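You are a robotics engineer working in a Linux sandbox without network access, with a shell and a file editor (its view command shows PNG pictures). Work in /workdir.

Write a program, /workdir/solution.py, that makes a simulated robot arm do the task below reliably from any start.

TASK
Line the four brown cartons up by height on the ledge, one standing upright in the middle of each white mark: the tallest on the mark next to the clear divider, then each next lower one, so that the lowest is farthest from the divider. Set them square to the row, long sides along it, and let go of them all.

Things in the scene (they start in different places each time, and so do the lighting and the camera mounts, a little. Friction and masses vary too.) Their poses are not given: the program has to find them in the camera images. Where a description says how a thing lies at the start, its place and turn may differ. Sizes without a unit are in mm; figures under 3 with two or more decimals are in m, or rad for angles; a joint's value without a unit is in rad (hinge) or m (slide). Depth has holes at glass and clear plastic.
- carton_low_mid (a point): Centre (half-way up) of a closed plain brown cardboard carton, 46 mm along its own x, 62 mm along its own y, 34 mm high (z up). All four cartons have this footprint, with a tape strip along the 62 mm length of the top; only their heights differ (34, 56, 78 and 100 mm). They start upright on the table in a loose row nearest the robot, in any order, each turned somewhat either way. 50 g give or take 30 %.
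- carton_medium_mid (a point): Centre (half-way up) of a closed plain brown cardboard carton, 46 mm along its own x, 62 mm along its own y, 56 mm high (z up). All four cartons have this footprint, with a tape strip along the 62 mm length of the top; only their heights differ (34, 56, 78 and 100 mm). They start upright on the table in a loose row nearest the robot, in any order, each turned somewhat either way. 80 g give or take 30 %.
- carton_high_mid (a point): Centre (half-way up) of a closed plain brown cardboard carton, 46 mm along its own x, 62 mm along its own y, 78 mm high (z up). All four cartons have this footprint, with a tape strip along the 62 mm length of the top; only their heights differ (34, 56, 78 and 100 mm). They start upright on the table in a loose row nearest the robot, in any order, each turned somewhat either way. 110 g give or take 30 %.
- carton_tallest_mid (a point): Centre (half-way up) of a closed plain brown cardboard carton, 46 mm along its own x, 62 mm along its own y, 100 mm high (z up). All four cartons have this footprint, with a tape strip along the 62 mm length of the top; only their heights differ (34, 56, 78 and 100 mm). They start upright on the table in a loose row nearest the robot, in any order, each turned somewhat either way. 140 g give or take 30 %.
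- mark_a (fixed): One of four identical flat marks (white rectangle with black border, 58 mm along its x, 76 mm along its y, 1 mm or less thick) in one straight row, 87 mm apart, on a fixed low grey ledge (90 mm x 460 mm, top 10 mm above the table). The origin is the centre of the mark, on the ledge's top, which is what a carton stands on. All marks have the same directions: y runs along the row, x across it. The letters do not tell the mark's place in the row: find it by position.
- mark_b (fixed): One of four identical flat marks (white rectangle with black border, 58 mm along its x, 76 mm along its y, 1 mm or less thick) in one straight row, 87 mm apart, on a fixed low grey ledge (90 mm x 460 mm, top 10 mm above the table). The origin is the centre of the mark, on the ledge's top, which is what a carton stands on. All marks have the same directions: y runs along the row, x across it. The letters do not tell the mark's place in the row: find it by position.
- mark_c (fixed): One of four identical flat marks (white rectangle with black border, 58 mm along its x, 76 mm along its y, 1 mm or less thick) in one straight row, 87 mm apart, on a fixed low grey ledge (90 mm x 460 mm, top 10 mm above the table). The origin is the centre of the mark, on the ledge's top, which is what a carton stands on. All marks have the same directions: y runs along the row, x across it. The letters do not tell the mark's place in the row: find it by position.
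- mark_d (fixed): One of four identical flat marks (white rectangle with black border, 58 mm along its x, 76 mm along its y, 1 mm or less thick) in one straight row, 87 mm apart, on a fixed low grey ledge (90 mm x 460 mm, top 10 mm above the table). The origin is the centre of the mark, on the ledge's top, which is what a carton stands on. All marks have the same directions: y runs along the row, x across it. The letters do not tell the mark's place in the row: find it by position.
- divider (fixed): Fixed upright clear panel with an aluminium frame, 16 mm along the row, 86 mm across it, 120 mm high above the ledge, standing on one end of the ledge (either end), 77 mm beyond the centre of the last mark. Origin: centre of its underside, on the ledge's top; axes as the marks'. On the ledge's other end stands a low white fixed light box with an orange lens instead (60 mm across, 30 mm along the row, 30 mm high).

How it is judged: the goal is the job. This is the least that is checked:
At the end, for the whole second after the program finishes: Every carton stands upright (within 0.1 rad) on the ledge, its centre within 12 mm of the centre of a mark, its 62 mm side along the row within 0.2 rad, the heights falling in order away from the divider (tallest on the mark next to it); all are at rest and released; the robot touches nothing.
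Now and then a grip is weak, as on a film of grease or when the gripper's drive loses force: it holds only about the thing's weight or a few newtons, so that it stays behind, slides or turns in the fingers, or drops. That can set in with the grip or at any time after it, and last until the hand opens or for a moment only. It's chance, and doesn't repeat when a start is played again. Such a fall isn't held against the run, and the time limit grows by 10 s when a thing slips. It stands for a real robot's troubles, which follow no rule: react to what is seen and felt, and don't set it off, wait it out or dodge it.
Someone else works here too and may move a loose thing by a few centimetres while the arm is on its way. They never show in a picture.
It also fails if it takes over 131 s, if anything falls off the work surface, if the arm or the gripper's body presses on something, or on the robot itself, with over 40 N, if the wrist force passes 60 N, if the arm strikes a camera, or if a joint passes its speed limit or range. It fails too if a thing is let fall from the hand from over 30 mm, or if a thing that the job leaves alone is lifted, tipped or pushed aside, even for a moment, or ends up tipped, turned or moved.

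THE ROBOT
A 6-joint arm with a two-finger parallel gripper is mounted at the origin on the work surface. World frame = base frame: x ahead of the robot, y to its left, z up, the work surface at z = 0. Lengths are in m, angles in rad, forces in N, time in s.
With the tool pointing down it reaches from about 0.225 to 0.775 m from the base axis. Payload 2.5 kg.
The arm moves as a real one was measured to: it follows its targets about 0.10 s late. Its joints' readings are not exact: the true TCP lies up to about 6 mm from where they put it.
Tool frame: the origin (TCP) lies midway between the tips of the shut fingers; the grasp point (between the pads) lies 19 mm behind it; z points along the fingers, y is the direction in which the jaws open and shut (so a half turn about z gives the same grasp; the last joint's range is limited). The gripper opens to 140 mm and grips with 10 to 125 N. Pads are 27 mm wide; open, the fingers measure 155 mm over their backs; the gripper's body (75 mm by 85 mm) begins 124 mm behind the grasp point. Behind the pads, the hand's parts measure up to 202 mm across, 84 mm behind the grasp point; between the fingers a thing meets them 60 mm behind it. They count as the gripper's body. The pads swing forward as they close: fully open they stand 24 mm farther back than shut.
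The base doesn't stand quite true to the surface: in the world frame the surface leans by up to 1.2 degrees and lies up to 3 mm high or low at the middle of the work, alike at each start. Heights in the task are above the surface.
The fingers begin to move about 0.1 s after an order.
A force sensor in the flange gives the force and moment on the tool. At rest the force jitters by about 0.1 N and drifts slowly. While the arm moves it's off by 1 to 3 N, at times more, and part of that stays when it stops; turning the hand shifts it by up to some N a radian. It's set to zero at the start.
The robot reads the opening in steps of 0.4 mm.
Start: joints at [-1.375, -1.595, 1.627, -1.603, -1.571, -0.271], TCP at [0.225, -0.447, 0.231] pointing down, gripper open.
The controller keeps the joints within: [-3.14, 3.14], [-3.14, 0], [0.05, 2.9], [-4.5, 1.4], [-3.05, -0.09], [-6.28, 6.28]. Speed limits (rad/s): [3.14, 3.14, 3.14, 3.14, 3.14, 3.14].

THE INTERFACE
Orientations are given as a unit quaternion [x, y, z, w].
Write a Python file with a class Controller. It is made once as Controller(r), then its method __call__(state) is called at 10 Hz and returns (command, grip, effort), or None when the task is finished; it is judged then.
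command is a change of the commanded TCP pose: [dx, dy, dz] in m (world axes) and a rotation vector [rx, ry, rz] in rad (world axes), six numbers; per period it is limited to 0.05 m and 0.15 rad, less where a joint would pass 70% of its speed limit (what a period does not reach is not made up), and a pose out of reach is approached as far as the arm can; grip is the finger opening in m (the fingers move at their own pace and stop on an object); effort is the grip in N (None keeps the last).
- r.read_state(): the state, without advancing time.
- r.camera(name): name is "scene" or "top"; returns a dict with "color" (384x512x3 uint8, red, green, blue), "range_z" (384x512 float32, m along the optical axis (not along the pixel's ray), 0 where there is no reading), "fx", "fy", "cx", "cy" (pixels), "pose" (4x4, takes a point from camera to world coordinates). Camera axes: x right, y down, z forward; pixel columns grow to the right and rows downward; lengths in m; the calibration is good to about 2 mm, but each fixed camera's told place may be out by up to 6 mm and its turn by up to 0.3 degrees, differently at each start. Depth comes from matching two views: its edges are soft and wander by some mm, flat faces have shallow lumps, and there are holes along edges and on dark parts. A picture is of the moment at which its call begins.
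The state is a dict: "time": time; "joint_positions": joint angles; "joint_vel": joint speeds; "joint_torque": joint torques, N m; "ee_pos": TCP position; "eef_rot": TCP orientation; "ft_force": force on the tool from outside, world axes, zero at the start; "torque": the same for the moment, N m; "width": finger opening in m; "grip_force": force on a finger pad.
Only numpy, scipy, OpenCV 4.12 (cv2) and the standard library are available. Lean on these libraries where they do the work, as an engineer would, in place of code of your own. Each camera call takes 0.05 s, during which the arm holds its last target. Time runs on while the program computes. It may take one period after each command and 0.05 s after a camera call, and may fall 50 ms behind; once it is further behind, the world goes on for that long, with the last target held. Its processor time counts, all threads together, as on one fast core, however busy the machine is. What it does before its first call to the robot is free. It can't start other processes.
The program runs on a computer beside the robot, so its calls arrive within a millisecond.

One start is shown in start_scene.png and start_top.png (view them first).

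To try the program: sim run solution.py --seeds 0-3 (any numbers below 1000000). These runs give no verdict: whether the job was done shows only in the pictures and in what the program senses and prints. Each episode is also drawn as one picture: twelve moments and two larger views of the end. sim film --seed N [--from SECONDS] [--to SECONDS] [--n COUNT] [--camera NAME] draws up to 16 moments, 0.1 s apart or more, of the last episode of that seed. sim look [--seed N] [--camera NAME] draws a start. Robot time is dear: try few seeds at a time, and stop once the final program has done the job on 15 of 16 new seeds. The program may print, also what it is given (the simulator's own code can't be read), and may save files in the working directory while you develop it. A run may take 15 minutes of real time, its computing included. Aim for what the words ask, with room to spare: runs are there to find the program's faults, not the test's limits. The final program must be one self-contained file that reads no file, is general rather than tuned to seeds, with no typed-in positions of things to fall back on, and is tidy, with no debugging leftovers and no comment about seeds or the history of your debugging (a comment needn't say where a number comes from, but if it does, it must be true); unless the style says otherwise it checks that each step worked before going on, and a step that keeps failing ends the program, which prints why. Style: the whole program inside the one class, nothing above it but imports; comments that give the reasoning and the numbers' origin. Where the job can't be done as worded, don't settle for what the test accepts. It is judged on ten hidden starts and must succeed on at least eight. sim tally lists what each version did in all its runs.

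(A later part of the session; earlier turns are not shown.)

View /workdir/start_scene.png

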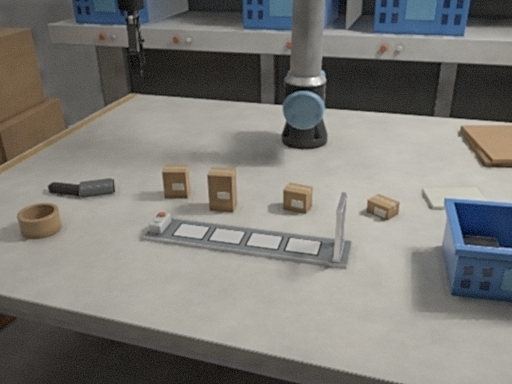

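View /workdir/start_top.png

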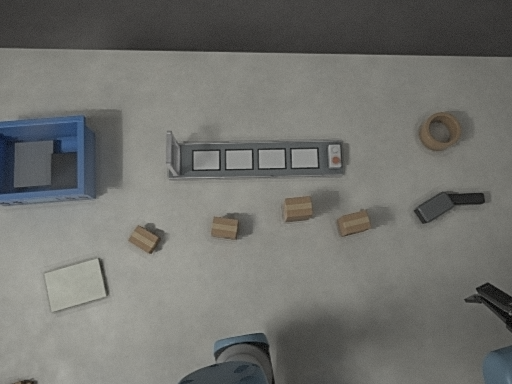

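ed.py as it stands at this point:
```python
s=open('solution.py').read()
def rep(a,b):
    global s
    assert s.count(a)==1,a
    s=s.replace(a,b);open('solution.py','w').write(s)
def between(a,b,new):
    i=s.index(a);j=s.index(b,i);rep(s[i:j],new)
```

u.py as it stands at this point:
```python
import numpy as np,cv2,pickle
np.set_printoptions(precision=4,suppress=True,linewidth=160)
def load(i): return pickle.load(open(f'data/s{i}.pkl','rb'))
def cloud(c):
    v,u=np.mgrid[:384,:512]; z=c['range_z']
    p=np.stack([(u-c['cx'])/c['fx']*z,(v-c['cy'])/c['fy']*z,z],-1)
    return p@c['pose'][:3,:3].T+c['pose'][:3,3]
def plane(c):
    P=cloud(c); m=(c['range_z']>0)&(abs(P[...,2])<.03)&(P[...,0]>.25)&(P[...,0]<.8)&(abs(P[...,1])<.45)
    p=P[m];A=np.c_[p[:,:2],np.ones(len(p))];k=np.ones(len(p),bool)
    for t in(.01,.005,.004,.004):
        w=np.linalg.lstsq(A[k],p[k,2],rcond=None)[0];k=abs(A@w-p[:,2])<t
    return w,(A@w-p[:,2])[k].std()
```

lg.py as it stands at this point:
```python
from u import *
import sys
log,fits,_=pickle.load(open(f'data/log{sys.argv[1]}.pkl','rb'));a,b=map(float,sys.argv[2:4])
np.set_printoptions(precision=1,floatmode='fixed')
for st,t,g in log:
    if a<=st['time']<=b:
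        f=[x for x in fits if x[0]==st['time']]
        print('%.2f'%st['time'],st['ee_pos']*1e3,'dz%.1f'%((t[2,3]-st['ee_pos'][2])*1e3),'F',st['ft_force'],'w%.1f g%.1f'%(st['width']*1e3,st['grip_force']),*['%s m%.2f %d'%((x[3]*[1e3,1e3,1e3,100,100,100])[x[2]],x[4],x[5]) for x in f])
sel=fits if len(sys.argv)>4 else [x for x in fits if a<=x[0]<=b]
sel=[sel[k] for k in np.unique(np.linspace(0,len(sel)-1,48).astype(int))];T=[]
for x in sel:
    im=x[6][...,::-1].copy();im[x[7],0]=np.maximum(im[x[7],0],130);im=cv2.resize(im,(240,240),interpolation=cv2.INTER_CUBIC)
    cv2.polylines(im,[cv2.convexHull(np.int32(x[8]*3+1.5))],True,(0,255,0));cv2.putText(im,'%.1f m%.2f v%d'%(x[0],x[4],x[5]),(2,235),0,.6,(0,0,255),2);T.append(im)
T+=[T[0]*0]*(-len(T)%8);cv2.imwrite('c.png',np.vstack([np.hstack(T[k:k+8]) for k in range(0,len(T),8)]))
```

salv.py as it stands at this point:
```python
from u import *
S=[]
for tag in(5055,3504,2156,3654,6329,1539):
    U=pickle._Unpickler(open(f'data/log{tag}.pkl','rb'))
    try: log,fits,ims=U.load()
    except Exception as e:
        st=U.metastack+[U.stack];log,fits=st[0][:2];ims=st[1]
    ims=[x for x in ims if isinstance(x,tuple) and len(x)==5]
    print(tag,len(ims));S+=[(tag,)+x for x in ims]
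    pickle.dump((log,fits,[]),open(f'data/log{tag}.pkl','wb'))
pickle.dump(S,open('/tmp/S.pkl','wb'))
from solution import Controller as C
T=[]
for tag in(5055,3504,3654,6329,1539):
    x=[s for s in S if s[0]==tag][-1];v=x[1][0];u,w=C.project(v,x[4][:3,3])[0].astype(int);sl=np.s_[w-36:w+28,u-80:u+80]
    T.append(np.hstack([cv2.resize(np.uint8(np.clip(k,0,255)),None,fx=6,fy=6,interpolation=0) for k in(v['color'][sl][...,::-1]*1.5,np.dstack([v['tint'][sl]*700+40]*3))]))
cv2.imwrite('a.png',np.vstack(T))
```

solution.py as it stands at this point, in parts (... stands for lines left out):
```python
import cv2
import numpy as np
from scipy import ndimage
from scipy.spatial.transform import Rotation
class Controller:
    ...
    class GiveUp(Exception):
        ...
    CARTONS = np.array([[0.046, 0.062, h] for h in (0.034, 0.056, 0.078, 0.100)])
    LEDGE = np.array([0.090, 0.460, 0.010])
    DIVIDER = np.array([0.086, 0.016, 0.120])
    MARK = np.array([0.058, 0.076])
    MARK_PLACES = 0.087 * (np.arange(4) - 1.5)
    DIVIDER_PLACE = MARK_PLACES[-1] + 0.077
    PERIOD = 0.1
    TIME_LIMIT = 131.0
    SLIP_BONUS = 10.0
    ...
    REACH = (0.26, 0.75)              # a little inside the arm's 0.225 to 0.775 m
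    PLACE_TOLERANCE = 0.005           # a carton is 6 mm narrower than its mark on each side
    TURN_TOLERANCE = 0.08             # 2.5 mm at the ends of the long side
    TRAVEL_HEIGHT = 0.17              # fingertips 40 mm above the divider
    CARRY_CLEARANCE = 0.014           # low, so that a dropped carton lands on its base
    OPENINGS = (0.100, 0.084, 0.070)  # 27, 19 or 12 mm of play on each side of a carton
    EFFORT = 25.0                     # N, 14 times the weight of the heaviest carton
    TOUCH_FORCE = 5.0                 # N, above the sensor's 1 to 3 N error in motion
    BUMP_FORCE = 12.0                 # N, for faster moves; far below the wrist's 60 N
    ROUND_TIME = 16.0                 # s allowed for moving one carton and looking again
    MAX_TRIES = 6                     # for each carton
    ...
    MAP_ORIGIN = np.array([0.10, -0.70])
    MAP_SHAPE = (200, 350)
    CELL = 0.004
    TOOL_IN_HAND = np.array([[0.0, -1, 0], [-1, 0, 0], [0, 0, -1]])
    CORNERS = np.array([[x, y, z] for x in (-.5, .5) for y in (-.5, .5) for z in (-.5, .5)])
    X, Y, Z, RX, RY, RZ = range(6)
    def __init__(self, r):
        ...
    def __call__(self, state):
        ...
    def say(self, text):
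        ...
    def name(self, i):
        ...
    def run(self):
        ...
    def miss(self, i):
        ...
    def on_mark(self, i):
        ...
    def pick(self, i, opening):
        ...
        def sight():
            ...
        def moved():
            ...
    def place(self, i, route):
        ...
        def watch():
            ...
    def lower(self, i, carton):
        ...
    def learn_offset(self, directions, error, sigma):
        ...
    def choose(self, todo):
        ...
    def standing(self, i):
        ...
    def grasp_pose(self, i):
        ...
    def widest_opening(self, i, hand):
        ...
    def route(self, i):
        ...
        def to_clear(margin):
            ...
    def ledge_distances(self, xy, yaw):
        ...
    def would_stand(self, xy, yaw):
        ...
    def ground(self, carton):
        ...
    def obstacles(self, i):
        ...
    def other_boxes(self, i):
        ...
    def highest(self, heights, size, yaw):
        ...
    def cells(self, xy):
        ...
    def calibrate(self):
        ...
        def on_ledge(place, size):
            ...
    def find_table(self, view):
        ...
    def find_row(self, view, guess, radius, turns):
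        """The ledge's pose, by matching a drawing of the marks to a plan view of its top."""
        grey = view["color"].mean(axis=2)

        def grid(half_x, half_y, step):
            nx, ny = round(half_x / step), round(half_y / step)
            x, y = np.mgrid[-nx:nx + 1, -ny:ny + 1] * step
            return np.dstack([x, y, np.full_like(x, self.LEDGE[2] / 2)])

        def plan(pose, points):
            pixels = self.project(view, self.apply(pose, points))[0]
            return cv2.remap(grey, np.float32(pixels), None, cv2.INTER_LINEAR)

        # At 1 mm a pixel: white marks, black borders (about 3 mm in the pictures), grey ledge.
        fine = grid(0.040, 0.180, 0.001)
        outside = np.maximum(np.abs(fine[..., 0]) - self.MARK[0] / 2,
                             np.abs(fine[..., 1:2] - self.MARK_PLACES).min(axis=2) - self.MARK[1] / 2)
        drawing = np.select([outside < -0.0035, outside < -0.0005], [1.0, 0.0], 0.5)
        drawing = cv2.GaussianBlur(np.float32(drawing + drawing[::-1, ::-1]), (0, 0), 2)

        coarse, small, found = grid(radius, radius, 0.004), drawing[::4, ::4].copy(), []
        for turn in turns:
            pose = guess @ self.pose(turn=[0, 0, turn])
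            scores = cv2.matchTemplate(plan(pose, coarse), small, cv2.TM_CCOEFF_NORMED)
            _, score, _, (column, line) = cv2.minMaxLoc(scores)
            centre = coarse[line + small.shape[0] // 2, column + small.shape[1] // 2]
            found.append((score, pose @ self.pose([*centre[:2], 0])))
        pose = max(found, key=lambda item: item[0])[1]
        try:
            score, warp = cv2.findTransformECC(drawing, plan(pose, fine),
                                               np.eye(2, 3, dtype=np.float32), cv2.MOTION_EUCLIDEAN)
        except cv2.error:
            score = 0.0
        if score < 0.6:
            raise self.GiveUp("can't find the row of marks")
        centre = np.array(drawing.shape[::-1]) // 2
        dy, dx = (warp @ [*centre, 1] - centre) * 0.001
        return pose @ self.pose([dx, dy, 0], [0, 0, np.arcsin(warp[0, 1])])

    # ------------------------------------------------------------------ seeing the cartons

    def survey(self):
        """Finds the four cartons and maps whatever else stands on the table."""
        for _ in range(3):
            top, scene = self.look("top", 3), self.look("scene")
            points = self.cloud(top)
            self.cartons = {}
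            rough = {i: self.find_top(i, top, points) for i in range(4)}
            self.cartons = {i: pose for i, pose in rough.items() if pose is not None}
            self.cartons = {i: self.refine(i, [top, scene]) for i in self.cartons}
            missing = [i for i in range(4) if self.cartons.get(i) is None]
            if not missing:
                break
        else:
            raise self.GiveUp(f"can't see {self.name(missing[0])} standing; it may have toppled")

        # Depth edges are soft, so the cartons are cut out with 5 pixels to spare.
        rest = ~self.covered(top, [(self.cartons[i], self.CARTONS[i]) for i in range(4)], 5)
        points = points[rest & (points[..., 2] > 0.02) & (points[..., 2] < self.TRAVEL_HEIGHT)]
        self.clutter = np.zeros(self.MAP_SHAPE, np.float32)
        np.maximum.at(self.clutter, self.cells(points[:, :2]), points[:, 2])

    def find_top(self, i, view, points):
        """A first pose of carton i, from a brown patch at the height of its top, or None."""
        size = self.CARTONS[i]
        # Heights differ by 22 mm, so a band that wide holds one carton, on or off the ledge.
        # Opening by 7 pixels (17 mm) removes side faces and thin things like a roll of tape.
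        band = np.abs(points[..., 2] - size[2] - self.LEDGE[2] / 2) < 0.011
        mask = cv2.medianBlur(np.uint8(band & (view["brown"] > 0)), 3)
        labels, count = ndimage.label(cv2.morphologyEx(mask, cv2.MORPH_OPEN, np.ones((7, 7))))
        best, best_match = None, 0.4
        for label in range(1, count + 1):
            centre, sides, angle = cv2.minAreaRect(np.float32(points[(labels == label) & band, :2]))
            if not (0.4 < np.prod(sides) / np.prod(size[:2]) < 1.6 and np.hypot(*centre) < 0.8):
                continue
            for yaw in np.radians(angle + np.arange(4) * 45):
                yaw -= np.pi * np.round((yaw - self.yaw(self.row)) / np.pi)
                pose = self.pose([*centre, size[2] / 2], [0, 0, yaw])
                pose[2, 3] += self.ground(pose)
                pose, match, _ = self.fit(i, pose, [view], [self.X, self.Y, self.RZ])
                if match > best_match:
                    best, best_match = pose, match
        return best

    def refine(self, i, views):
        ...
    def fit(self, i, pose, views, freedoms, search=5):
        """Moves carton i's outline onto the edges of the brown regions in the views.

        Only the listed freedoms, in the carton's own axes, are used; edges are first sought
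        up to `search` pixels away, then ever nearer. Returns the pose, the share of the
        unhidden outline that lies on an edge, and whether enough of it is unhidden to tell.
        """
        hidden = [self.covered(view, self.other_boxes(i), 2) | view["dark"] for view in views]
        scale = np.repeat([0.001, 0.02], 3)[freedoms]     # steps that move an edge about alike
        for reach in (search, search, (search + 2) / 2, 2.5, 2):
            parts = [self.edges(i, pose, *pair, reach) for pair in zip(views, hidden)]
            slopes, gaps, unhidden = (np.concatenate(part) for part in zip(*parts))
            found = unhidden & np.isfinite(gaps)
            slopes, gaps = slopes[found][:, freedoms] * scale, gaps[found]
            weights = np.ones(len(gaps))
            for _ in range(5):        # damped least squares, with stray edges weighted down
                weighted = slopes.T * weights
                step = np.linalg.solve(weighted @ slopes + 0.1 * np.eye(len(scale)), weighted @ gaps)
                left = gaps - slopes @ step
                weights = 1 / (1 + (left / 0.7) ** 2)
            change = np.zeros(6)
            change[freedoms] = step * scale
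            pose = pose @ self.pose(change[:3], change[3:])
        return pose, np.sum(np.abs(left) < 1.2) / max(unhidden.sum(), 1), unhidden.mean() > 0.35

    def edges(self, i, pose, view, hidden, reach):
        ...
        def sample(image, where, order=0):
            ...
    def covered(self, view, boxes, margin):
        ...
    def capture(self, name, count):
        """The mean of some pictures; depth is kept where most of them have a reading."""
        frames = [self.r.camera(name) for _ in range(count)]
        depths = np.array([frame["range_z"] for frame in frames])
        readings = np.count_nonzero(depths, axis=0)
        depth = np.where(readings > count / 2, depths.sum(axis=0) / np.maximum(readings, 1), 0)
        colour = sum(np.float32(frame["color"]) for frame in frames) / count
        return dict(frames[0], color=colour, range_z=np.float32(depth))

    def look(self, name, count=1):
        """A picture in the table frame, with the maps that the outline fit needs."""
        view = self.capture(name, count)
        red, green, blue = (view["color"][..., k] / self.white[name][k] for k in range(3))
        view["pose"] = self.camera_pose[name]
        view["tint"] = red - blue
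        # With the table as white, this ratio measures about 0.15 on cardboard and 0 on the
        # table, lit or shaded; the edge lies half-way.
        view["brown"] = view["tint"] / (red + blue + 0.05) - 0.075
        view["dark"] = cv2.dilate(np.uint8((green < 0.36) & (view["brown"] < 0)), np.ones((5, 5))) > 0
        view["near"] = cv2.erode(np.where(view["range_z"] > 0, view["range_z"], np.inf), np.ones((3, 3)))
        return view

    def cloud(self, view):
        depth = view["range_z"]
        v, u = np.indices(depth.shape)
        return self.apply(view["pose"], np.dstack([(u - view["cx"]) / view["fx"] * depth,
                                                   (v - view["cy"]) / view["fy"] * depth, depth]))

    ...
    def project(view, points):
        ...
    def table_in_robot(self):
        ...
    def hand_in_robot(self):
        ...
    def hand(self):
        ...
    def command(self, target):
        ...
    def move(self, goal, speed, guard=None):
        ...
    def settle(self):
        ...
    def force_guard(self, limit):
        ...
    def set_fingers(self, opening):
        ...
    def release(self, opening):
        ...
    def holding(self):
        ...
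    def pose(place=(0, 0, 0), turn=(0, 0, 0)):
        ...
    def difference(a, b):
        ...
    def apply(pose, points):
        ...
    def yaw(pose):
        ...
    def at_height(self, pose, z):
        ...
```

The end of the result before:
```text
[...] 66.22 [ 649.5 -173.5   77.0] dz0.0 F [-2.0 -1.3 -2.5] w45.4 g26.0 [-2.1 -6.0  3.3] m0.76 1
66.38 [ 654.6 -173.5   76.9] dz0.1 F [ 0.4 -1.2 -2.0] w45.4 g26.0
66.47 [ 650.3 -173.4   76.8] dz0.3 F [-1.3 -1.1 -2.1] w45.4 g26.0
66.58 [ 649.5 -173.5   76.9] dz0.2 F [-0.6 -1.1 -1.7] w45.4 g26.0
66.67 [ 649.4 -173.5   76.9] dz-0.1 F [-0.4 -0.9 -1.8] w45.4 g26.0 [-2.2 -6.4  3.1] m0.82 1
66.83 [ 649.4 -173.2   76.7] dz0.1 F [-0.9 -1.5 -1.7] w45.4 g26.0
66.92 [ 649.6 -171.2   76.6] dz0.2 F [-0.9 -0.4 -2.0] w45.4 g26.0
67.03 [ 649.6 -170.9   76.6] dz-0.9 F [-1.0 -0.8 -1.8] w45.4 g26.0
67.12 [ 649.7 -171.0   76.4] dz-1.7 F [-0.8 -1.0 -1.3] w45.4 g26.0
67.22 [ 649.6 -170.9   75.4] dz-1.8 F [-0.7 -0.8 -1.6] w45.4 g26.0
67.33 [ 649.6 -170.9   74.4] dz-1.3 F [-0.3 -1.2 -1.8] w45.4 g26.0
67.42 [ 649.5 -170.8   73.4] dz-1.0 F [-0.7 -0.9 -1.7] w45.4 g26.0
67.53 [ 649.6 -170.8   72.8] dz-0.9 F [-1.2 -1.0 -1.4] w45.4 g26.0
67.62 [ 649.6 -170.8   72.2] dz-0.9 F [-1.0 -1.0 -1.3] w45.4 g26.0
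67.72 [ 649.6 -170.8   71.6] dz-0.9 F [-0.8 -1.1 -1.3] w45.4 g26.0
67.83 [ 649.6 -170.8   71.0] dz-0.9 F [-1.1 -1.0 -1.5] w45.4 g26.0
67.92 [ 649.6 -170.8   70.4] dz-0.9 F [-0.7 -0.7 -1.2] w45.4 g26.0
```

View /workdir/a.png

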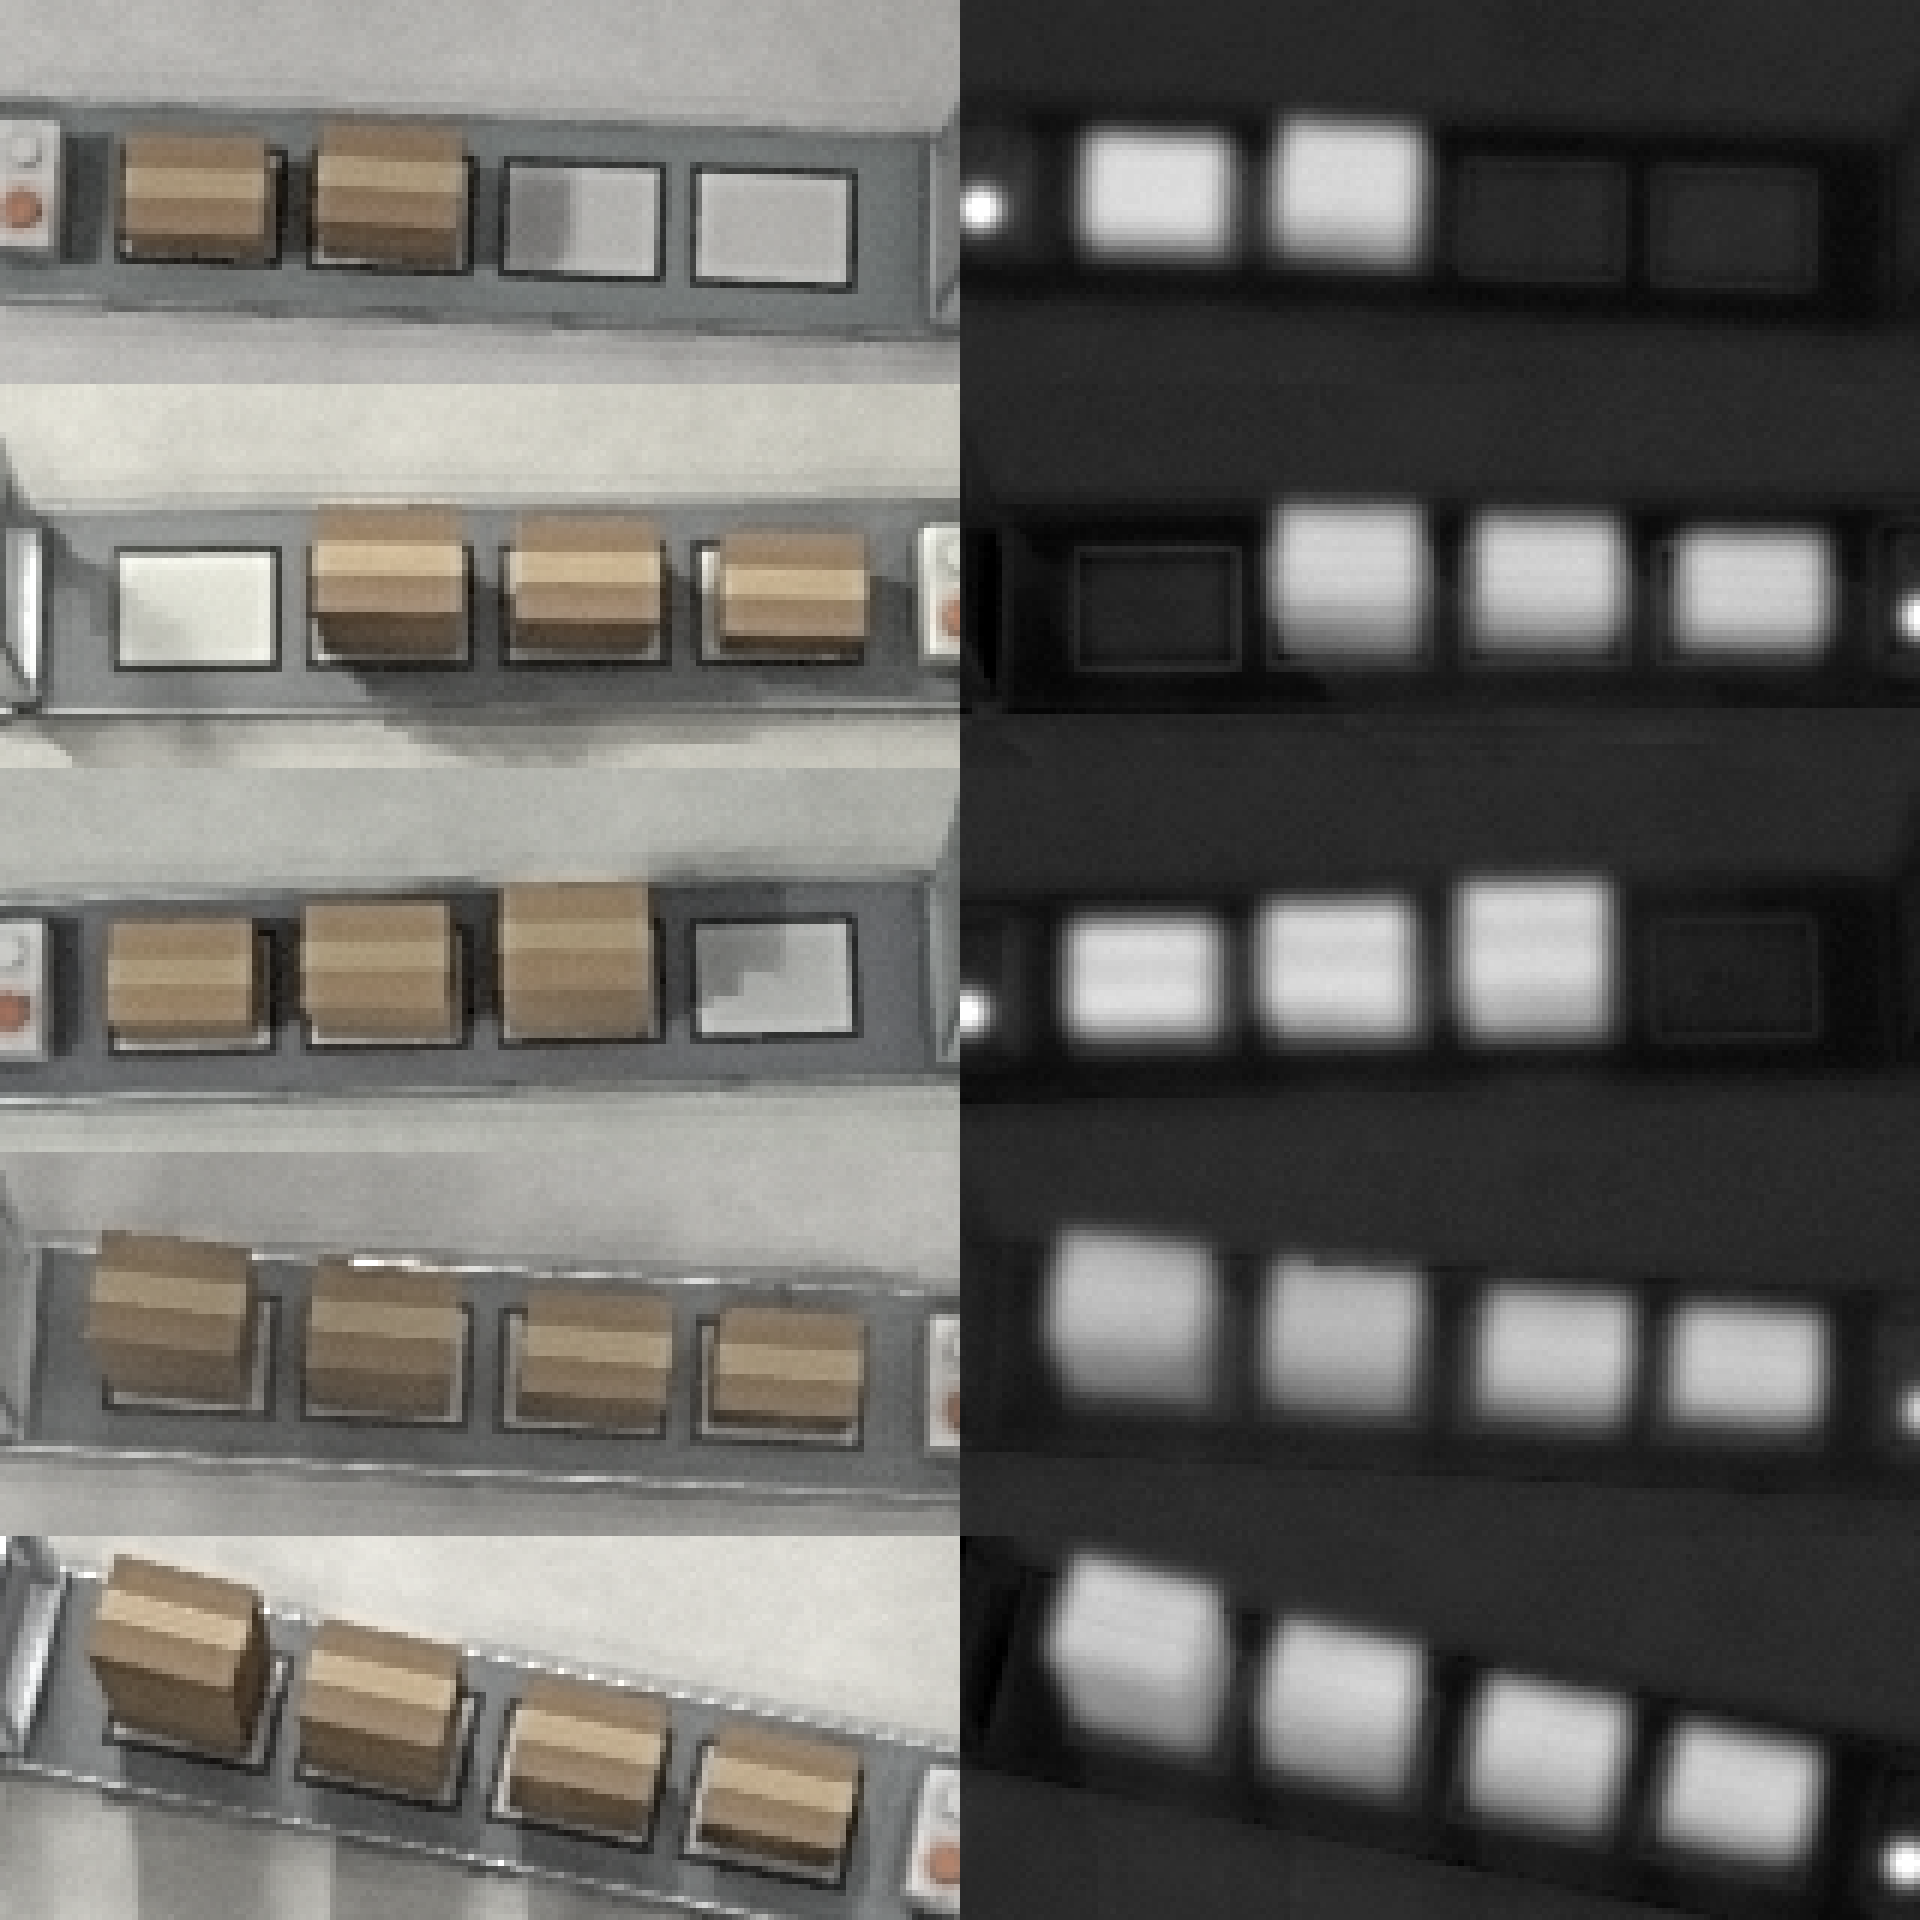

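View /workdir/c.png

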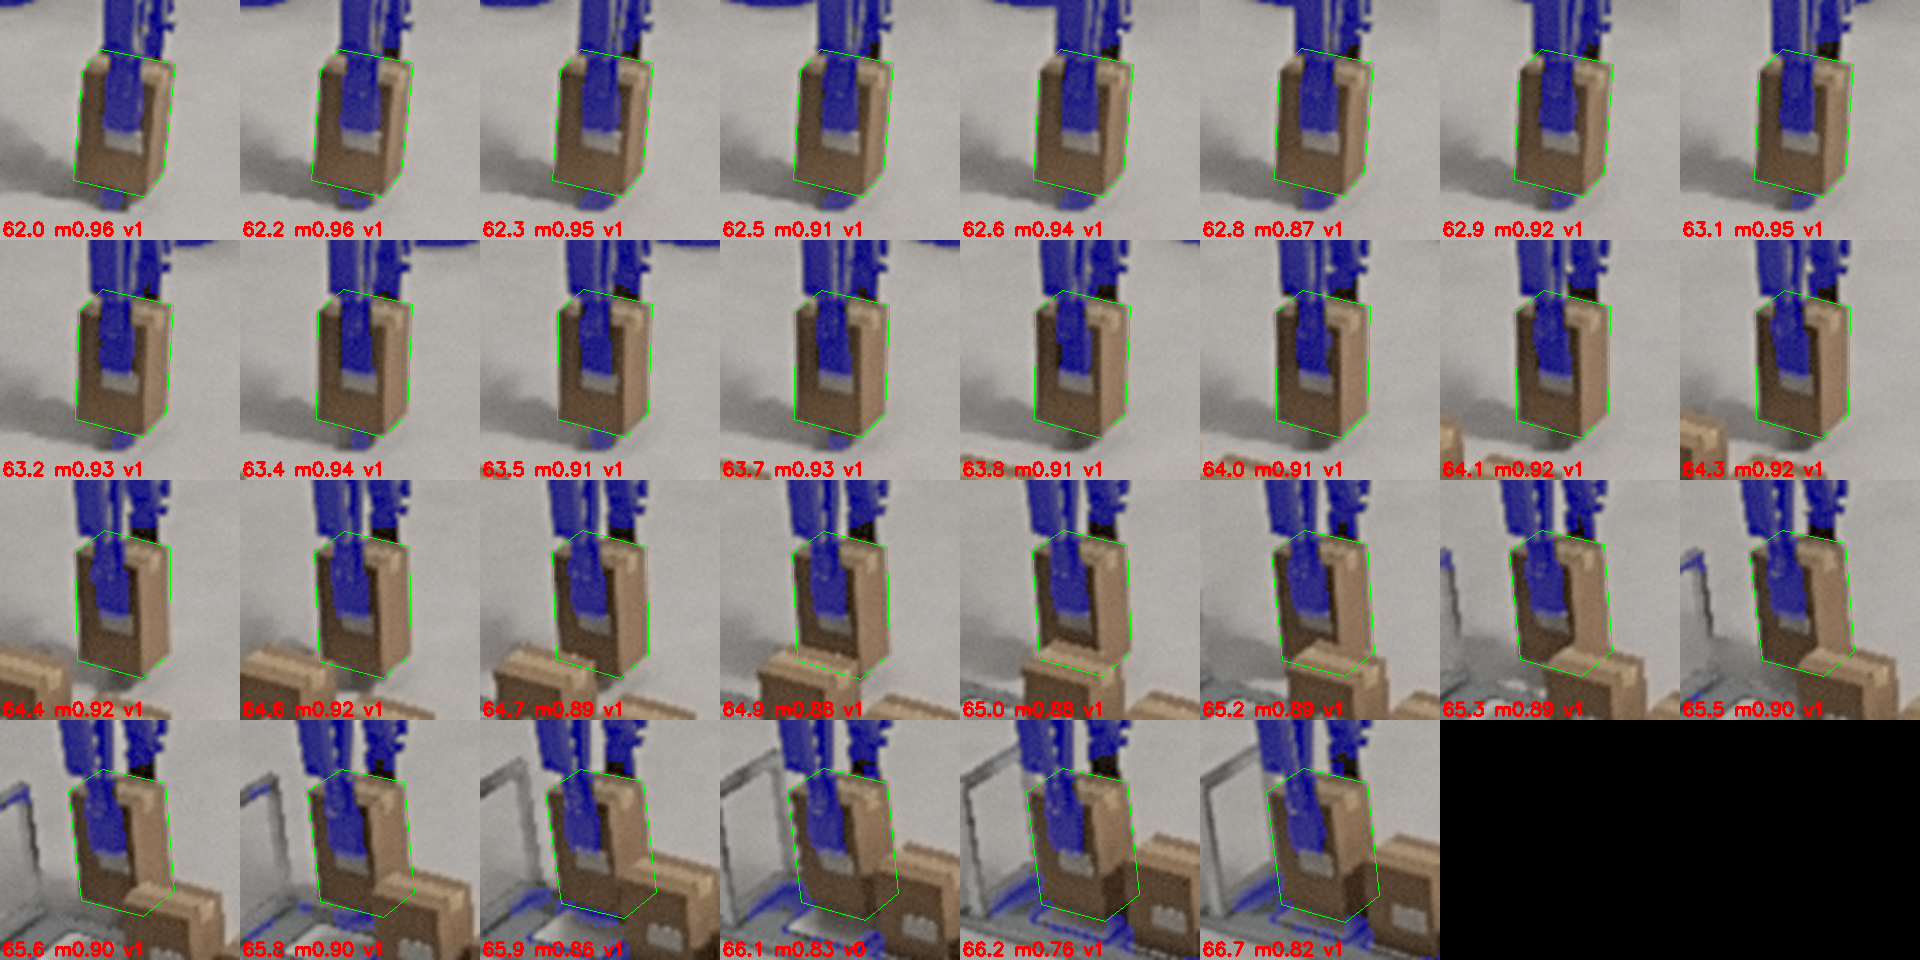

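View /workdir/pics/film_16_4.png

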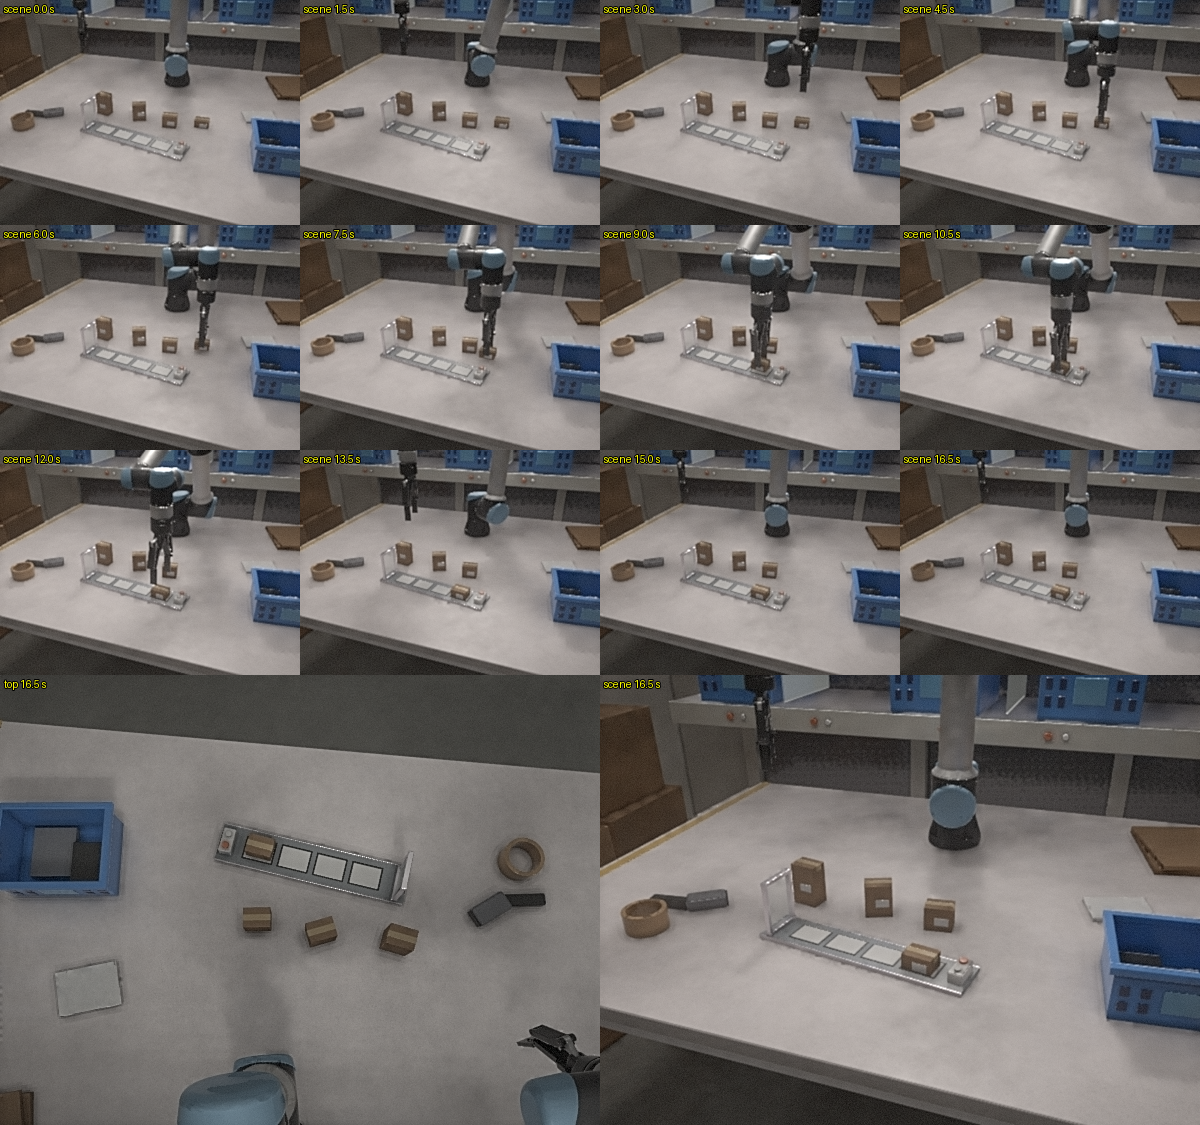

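```bash
cd /workdir; python3 - <<'E'
from ed import *
between("    def survey(self):","        # Depth edges are soft",'''    def survey(self):
        """Finds the four cartons from above and maps whatever else stands on the table."""
        for _ in range(3):
            top = self.look("top", 3)
            points = self.cloud(top)
            self.cartons = {}
            found = {i: self.find_carton(i, top, points) for i in range(4)}
            missing = [i for i in found if found[i] is None]
            if not missing:
                break
        else:
            raise self.GiveUp(f"can't see {self.name(missing[0])} standing; it may have toppled")
        self.cartons = found

''')
between("    def find_top(","    def fit(",'''    def find_carton(self, i, view, points):
        """Carton i's pose, from a brown, taped patch at the height of its top, or None."""
        size = self.CARTONS[i]
        # Heights differ by 22 mm, so a band that wide holds one carton, on or off the ledge.
        # Opening by 7 pixels (17 mm) removes side faces and thin things like a roll of tape.
        band = np.abs(points[..., 2] - size[2] - self.LEDGE[2] / 2) < 0.011
        mask = cv2.medianBlur(np.uint8(band & (view["brown"] > 0)), 3)
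        labels, count = ndimage.label(cv2.morphologyEx(mask, cv2.MORPH_OPEN, np.ones((7, 7))))
        best, best_contrast = None, 0.06
        for label in range(1, count + 1):
            centre, sides, _ = cv2.minAreaRect(np.float32(points[(labels == label) & band, :2]))
            if not (0.3 < np.prod(sides) / np.prod(size[:2]) < 1.8 and np.hypot(*centre) < 0.8):
                continue
            # The tape tells the long side from the short one; the outline gives the centre.
            guesses = [self.pose([*centre, (size[2] + self.LEDGE[2]) / 2], [0, 0, self.yaw(self.row) + turn])
                       for turn in np.linspace(-1.5, 1.5, 21)]
            pose = max((self.align_to_tape(i, guess, view) for guess in guesses), key=lambda fit: fit[1])[0]
            pose[2, 3] = self.ground(pose) + size[2] / 2
            pose = self.fit(i, pose, [view], [self.X, self.Y])[0]
            if not self.would_stand(pose[:2, 3], self.yaw(pose)):
                # It may lean on the ledge's edge, which takes a second view to tell.
                leaning = self.fit(i, pose, [view, self.look("scene")], list(range(5)), search=8)[0]
                if np.cos(0.5) < leaning[2, 2] < np.cos(0.1):
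                    pose = leaning
            pose, contrast = self.align_to_tape(i, pose, view)
            if contrast > best_contrast:
                best, best_contrast = pose, contrast
        return best

    def align_to_tape(self, i, pose, view):
        """Shifts and turns carton i's pose onto the light strip along its top, which is much
        sharper than its outline. Also returns by what share the strip is lighter."""
        # The middle of the top at 1 mm a pixel. In the pictures the strip is about 14 mm wide.
        x, y = np.mgrid[-17:18, -22:23] * 0.001
        face = np.dstack([x, y, np.full_like(x, self.CARTONS[i, 2] / 2)])
        for _ in range(3):
            plan = self.plan_view(view, pose, face)
            rise = ndimage.gaussian_filter(plan, 1.5, order=(1, 0))
            middles = x[7 + np.argmax(rise[:-14] - rise[14:], axis=0), 0]
            slope, shift = np.polyfit(y[0], middles, 1)
            pose = pose @ self.pose([shift, 0, 0], [0, 0, -np.arctan(slope)])
        across = np.median(self.plan_view(view, pose, face), axis=1)
        return pose, across[13:22].mean() / max(across[:7].mean(), across[-7:].mean()) - 1

''')
rep('''        grey = view["color"].mean(axis=2)

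''','')
between("        def plan(pose, points):","        # At 1 mm a pixel","")
rep("plan(pose, coarse)","self.plan_view(view, pose, coarse)")
rep("plan(pose, fine)","self.plan_view(view, pose, fine)")
rep("color=colour, range_z","color=colour, grey=cv2.cvtColor(colour, cv2.COLOR_RGB2GRAY),\n                    range_z")
rep("    def cloud(self, view):",'''    def plan_view(self, view, pose, grid):
        """The brightness at a grid of points given in the pose's axes."""
        pixels = self.project(view, self.apply(pose, grid))[0]
        return cv2.remap(view["grey"], np.float32(pixels), None, cv2.INTER_LINEAR)

    def cloud(self, view):''')
rep('''        view["dark"] = cv2.dilate(np.uint8((green < 0.36) & (view["brown"] < 0)), np.ones((5, 5))) > 0
''','''        # The fingers are what is black within a roomy box around them.
        around = (self.hand() @ self.pose([0, 0, 0.075]), [self.state["width"] + 0.03, 0.04, 0.15])
        black = (green < 0.36) & (view["brown"] < 0) & self.covered(view, [around], 2)
        view["fingers"] = cv2.dilate(np.uint8(black), np.ones((5, 5))) > 0
''')
rep('| view["dark"]','| view["fingers"]')
rep("(search, search, (search + 2) / 2, 2.5, 2)","(search, search, (search + 3) / 2, 3, 3)")
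rep("np.abs(left) < 1.2","np.abs(left) < 1.5")
E
cat > off2.py <<'E'
from u import *
import time
from solution import Controller
S=pickle.load(open('/tmp/S.pkl','rb'));sd={5055:2,3504:3,2156:4,3654:5,6329:6,1539:7}
class R:
    def camera(s,n): return {k:s.v[n=='scene'][k] for k in('color','range_z','fx','fy','cx','cy','pose')}
for tag,V,cart,goals,row,div in S:
    r=R();r.v=V;c=Controller(r);d=load(sd[tag]);c.state=d['st'];c.goals,c.row,c.divider=goals,row,div
    for n,v in zip(('top','scene'),V): c.camera_pose[n]=v['pose'];c.white[n]=c.find_table(d[n][0])[1]
    t=time.process_time();c.survey();t=time.process_time()-t;T=c.look('top');Sc=c.look('scene')
    print(tag,'%.2f'%t,end=' ')
    for i in range(4):
        on=np.linalg.norm(c.miss(i))<.03;e=c.difference(goals[i] if on else cart[i],c.cartons[i]);q=c.fit(i,c.cartons[i],[Sc],[0,1])
        print('|%s %5.1f %5.1f %5.2f c%.2f m%.2f'%('*' if on else ' ',e[0]*1e3,e[1]*1e3,e[5],c.align_to_tape(i,c.cartons[i],T)[1],q[1]),end='')
    print()
E
OMP_NUM_THREADS=1 python3 off2.py; python3 lg.py 1539 94 98.3; python3 lg.py 6329 92.2 93.5
```

```text
5055 0.20 |    0.6  -0.1 -0.00 c0.26 m0.85|    0.2  -0.7 -0.01 c0.29 m1.00|    0.2  -0.1 -0.03 c0.25 m1.00|    0.6  -0.9 -0.02 c0.27 m1.00
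5055 0.21 |    0.6   0.0  0.01 c0.26 m0.86|    0.4  -0.7 -0.01 c0.29 m1.00|    0.3  -0.4 -0.05 c0.26 m1.00|    0.6  -1.0 -0.02 c0.27 m1.00
5055 0.14 |*   4.4   1.5  0.02 c0.26 m0.88|    0.3  -0.7 -0.01 c0.29 m1.00|    0.3  -0.4 -0.05 c0.26 m1.00|    0.5  -0.9 -0.02 c0.27 m1.00
5055 0.17 |*  -1.9  -0.2  0.03 c0.26 m0.87|    0.2  -0.7 -0.01 c0.29 m1.00|    0.3  -0.4 -0.05 c0.26 m1.00|    0.8  -0.9 -0.01 c0.27 m1.00
5055 0.14 |*  -1.9  -0.1  0.03 c0.26 m0.84|*  -1.3   0.8 -0.04 c0.30 m0.94|    0.3  -0.4 -0.05 c0.26 m1.00|    0.7  -1.0 -0.03 c0.27 m1.00
3504 0.28 |    0.9  -0.5 -0.01 c0.38 m0.85|    0.8   0.3 -0.02 c0.35 m1.00|   -0.0  -0.6 -0.02 c0.35 m1.00|    0.9  -0.2 -0.02 c0.34 m1.00
3504 0.28 |    0.6  -0.4 -0.00 c0.37 m0.86|    0.8   0.4 -0.02 c0.34 m1.00|    0.0  -0.6 -0.01 c0.35 m1.00|    0.9  -0.2 -0.02 c0.33 m1.00
3504 0.27 |*   0.2  -4.3 -0.04 c0.32 m0.86|    0.8   0.4 -0.02 c0.35 m1.00|   -0.0  -0.6 -0.01 c0.35 m1.00|    0.8  -0.2 -0.02 c0.33 m1.00
3504 0.26 |*   0.2  -4.0 -0.05 c0.32 m0.85|*   2.1  -1.2 -0.03 c0.33 m0.95|   -0.0  -0.6 -0.02 c0.35 m1.00|    0.8  -0.2 -0.02 c0.33 m1.00
3504 0.30 |*   0.2  -4.1 -0.04 c0.33 m0.85|*   2.0  -0.9 -0.01 c0.33 m0.90|*   0.6   0.0 -0.03 c0.35 m0.92|    0.7  -0.2 -0.03 c0.33 m1.00
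2156 0.30 |   -0.5  -0.3 -0.04 c0.41 m0.80|   -0.7  -0.0 -0.04 c0.40 m0.99|   -0.3  -0.1  0.01 c0.41 m0.95|   -0.9   1.0 -0.01 c0.39 m0.99
3654 0.24 |   -1.8  -0.7 -0.02 c0.15 m0.90|   -2.0  -0.1 -0.02 c0.18 m1.00|   -1.6  -0.2 -0.00 c0.17 m0.99|   -1.0  -0.4 -0.05 c0.18 m1.00
3654 0.15 |*   0.3  -0.0 -0.01 c0.15 m0.87|   -2.0  -0.1 -0.01 c0.18 m1.00|   -1.5  -0.2 -0.00 c0.17 m1.00|   -1.2  -0.4 -0.06 c0.17 m1.00
3654 0.21 |*   0.4  -0.3 -0.02 c0.15 m0.88|*  -2.3   0.3 -0.02 c0.17 m1.00|   -1.6  -0.3  0.01 c0.17 m1.00|   -1.1  -0.4 -0.05 c0.18 m1.00
3654 0.17 |*   0.2  -0.2 -0.01 c0.15 m0.87|*  -2.6  -2.0 -0.03 c0.17 m0.97|*  -1.6   2.3 -0.03 c0.17 m0.96|   -1.2  -0.4 -0.05 c0.18 m1.00
3654 0.13 |*   0.3  -0.2 -0.03 c0.15 m0.89|*  -1.8   0.8 -0.03 c0.17 m0.95|*  -1.9   1.9 -0.03 c0.16 m0.95|   -1.3  -0.4 -0.05 c0.18 m1.00
6329 0.21 |   -1.2  -0.2 -0.02 c0.26 m0.83|   -0.2  -0.4 -0.04 c0.34 m0.98|   -0.8  -0.5 -0.02 c0.27 m0.98|    0.0  -0.1 -0.06 c0.26 m0.97
6329 0.22 |*   1.5  -0.4 -0.03 c0.26 m0.90|   -0.2  -0.5 -0.03 c0.34 m0.99|   -0.5  -0.5 -0.03 c0.27 m0.99|    0.1  -0.3 -0.06 c0.27 m0.97
6329 0.22 |*   1.5  -0.3 -0.03 c0.26 m0.92|*  -0.5  -2.8 -0.04 c0.29 m1.00|   -0.7  -0.5 -0.02 c0.26 m0.99|   -0.1  -0.3 -0.06 c0.27 m0.97
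6329 0.24 |*   1.7  -0.4 -0.02 c0.26 m0.88|*  -0.6  -2.6 -0.03 c0.31 m0.94|*   0.1   1.5 -0.03 c0.28 m0.98|   -0.3  -0.4 -0.06 c0.27 m0.97
6329 0.20 |*   1.5  -0.3 -0.03 c0.27 m0.87|*  -0.5  -2.7 -0.04 c0.30 m0.94|*   0.2   1.8 -0.02 c0.28 m0.97|*   1.1   2.4 -0.07 c0.27 m0.98
1539 0.20 |    0.8  -0.1 -0.00 c0.34 m0.86|    0.4   1.0 -0.00 c0.36 m0.94|    0.8  -1.9 -0.03 c0.37 m1.00|    0.3  -0.9 -0.05 c0.33 m0.99
1539 0.18 |*   3.9  -3.0 -0.02 c0.34 m0.87|    0.5   0.9 -0.02 c0.36 m0.94|    0.8  -1.9 -0.04 c0.37 m1.00|    0.2  -0.9 -0.05 c0.32 m0.99
1539 0.24 |*   3.9  -2.9 -0.02 c0.34 m0.77|*   1.1  -3.8 -0.01 c0.34 m0.99|    0.8  -1.9 -0.04 c0.37 m1.00|    0.3  -1.0 -0.05 c0.32 m1.00
1539 0.24 |*   3.8  -3.0 -0.02 c0.34 m0.76|*   1.2  -3.8 -0.01 c0.34 m0.95|    0.8  -1.8 -0.04 c0.37 m1.00|*   2.4   2.6 -0.05 c0.37 m0.97
1539 0.24 |*   3.8  -2.9 -0.02 c0.34 m0.76|*   1.1  -3.8 -0.01 c0.33 m0.82|*   1.0   1.4 -0.02 c0.34 m0.81|*   2.4   2.6 -0.04 c0.38 m0.94
94.08 [628.0  64.8  39.5] dz-0.0 F [ 0.4 -2.0  0.2] w52.5 g0.0
94.17 [628.2  64.8  39.7] dz-0.2 F [ 0.5 -2.0  2.2] w45.4 g24.9
94.28 [628.2  64.8  39.7] dz6.9 F [ 0.5 -2.0  2.1] w45.4 g24.8 [-1.5 -2.0] m0.71 1 [-0.1 -0.6 -8.5] m0.77 1
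94.47 [627.9  64.9  41.1] dz12.6 F [-0.1 -1.7 -2.4] w45.7 g17.1 [0.0 0.2 1.1] m0.79 1
94.62 [628.7  64.7  47.9] dz5.8 F [-0.1 -2.4 -2.0] w45.7 g16.5 [-0.1 -1.2  1.0] m0.77 1
94.78 [629.6  64.7  53.5] dz0.3 F [-0.0 -2.6 -0.9] w45.7 g16.5 [-2.3 -4.1  6.9] m0.81 1
94.92 [630.1  64.7  53.6] dz0.1 F [ 0.2 -2.2 -1.2] w45.7 g16.5 [-2.2 -4.0  6.3] m0.81 1
95.08 [630.6  64.8  53.6] dz0.1 F [ 0.0 -2.0 -1.3] w45.7 g16.5
95.17 [630.7  64.8  53.6] dz-1.0 F [-0.0 -2.0 -1.3] w45.7 g16.5 [-1.3 -3.5  4.1] m0.78 1
95.33 [630.7  64.8  53.4] dz-1.9 F [ 0.1 -1.8 -1.5] w45.7 g16.5
95.42 [630.7  64.8  52.4] dz-2.0 F [ 0.3 -2.1 -1.2] w45.7 g16.5
95.53 [630.7  64.8  51.3] dz-2.0 F [ 0.3 -1.6 -1.2] w45.7 g16.5
95.62 [630.7  64.8  50.2] dz-2.0 F [ 0.4 -1.8 -0.8] w45.7 g16.5
95.72 [630.7  64.8  49.1] dz-2.0 F [ 0.1 -1.7 -0.8] w45.7 g16.5
95.83 [630.7  64.8  47.9] dz-2.0 F [ 0.3 -1.6 -0.8] w45.7 g16.5
95.92 [630.7  64.8  46.8] dz-2.0 F [ 0.0 -1.7 -0.6] w45.7 g16.5
96.03 [630.7  64.8  45.7] dz-2.0 F [ 0.4 -1.7 -0.7] w45.7 g16.5
96.12 [630.7  64.8  44.6] dz-1.5 F [-0.1 -1.6 -1.0] w45.7 g16.5
96.22 [630.7  64.8  43.6] dz-1.1 F [ 0.4 -1.1 -0.8] w45.7 g16.5
96.33 [630.7  64.8  43.0] dz-1.0 F [ 0.5 -1.4 -0.5] w45.7 g16.5
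96.42 [630.7  64.8  42.4] dz-1.0 F [ 0.2 -1.8 -0.9] w45.7 g16.5
96.53 [630.7  64.8  41.8] dz-1.0 F [ 0.4 -1.8 -1.0] w45.7 g16.5
96.62 [630.7  64.8  41.2] dz-1.0 F [ 0.2 -1.8 -0.7] w45.7 g16.5
96.72 [630.7  64.8  40.6] dz-1.0 F [ 0.6 -2.0 -0.7] w45.7 g16.5
96.83 [630.7  64.8  40.0] dz-1.0 F [ 0.4 -1.8 -0.6] w45.7 g16.5
96.92 [630.8  64.7  39.6] dz-1.1 F [-0.1 -2.0  1.8] w45.7 g16.6
97.03 [630.8  64.8  39.1] dz-1.2 F [-0.0 -1.6  1.9] w45.7 g16.5
97.12 [630.8  64.8  38.5] dz-1.2 F [-0.1 -1.6  1.6] w45.7 g16.5
97.22 [630.8  64.8  37.9] dz-1.2 F [-0.2 -1.8  1.8] w45.7 g16.5
97.33 [630.8  64.8  37.3] dz-1.2 F [ 0.1 -1.7  2.0] w45.7 g16.5
97.42 [630.9  64.8  36.7] dz-1.2 F [-0.2 -1.8  1.8] w45.7 g16.5
97.53 [630.9  64.8  36.1] dz-1.2 F [-0.1 -1.7  1.6] w45.7 g16.5
97.62 [630.9  64.8  35.5] dz-1.2 F [ 0.1 -1.8  1.8] w45.7 g16.5
97.72 [630.9  64.8  34.9] dz-1.2 F [-0.3 -2.0  2.1] w45.7 g16.5
97.83 [630.9  64.8  34.3] dz-0.6 F [-0.3 -1.6  2.1] w45.7 g16.5
97.92 [630.9  64.7  33.9] dz-0.2 F [ 0.0 -1.8  2.1] w45.7 g16.5
98.03 [630.9  64.8  33.7] dz-0.0 F [ 0.1 -1.9  0.7] w68.0 g0.0
98.12 [630.9  64.7  33.7] dz-0.0 F [ 0.2 -1.9  0.8] w93.0 g0.0
98.22 [630.9  64.8  33.7] dz-0.0 F [ 0.4 -1.9  0.7] w100.2 g0.0
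92.28 [603.8  -6.5  41.8] dz12.6 F [ 2.2 -1.7 -1.1] w46.5 g24.1 [-0.6 -0.2 -2.1] m0.75 0
92.42 [603.9  -6.5  48.6] dz5.7 F [ 1.6 -1.6 -1.9] w46.5 g24.1 [-3.8 -0.9  5.4] m0.77 1
92.58 [604.0  -6.6  54.1] dz0.3 F [ 2.3 -1.8 -0.6] w46.5 g24.1 [-4.8 -1.7  3.8] m0.81 1
92.72 [603.8  -7.0  54.3] dz0.0 F [ 2.7 -1.1 -1.4] w46.5 g24.1 [-6.3 -2.6  2.0] m0.82 1
92.88 [603.6  -7.3  54.3] dz0.0 F [ 2.3 -1.4 -1.3] w46.5 g24.1
92.97 [603.7  -7.0  54.2] dz0.1 F [ 2.1 -1.5 -1.1] w46.5 g24.1
93.08 [603.7  -7.0  54.2] dz0.1 F [ 2.0 -1.6 -1.0] w46.5 g24.1
93.17 [603.7  -7.0  54.2] dz-0.0 F [ 2.1 -1.6 -1.0] w46.5 g24.1 [-6.3 -2.7  1.9] m0.80 1
93.33 [603.8  -6.3  54.2] dz-0.1 F [ 2.4 -2.1 -0.5] w46.5 g24.1
93.42 [604.1  -3.6  54.1] dz-0.0 F [ 1.8 -1.5 -0.5] w46.5 g24.1
```

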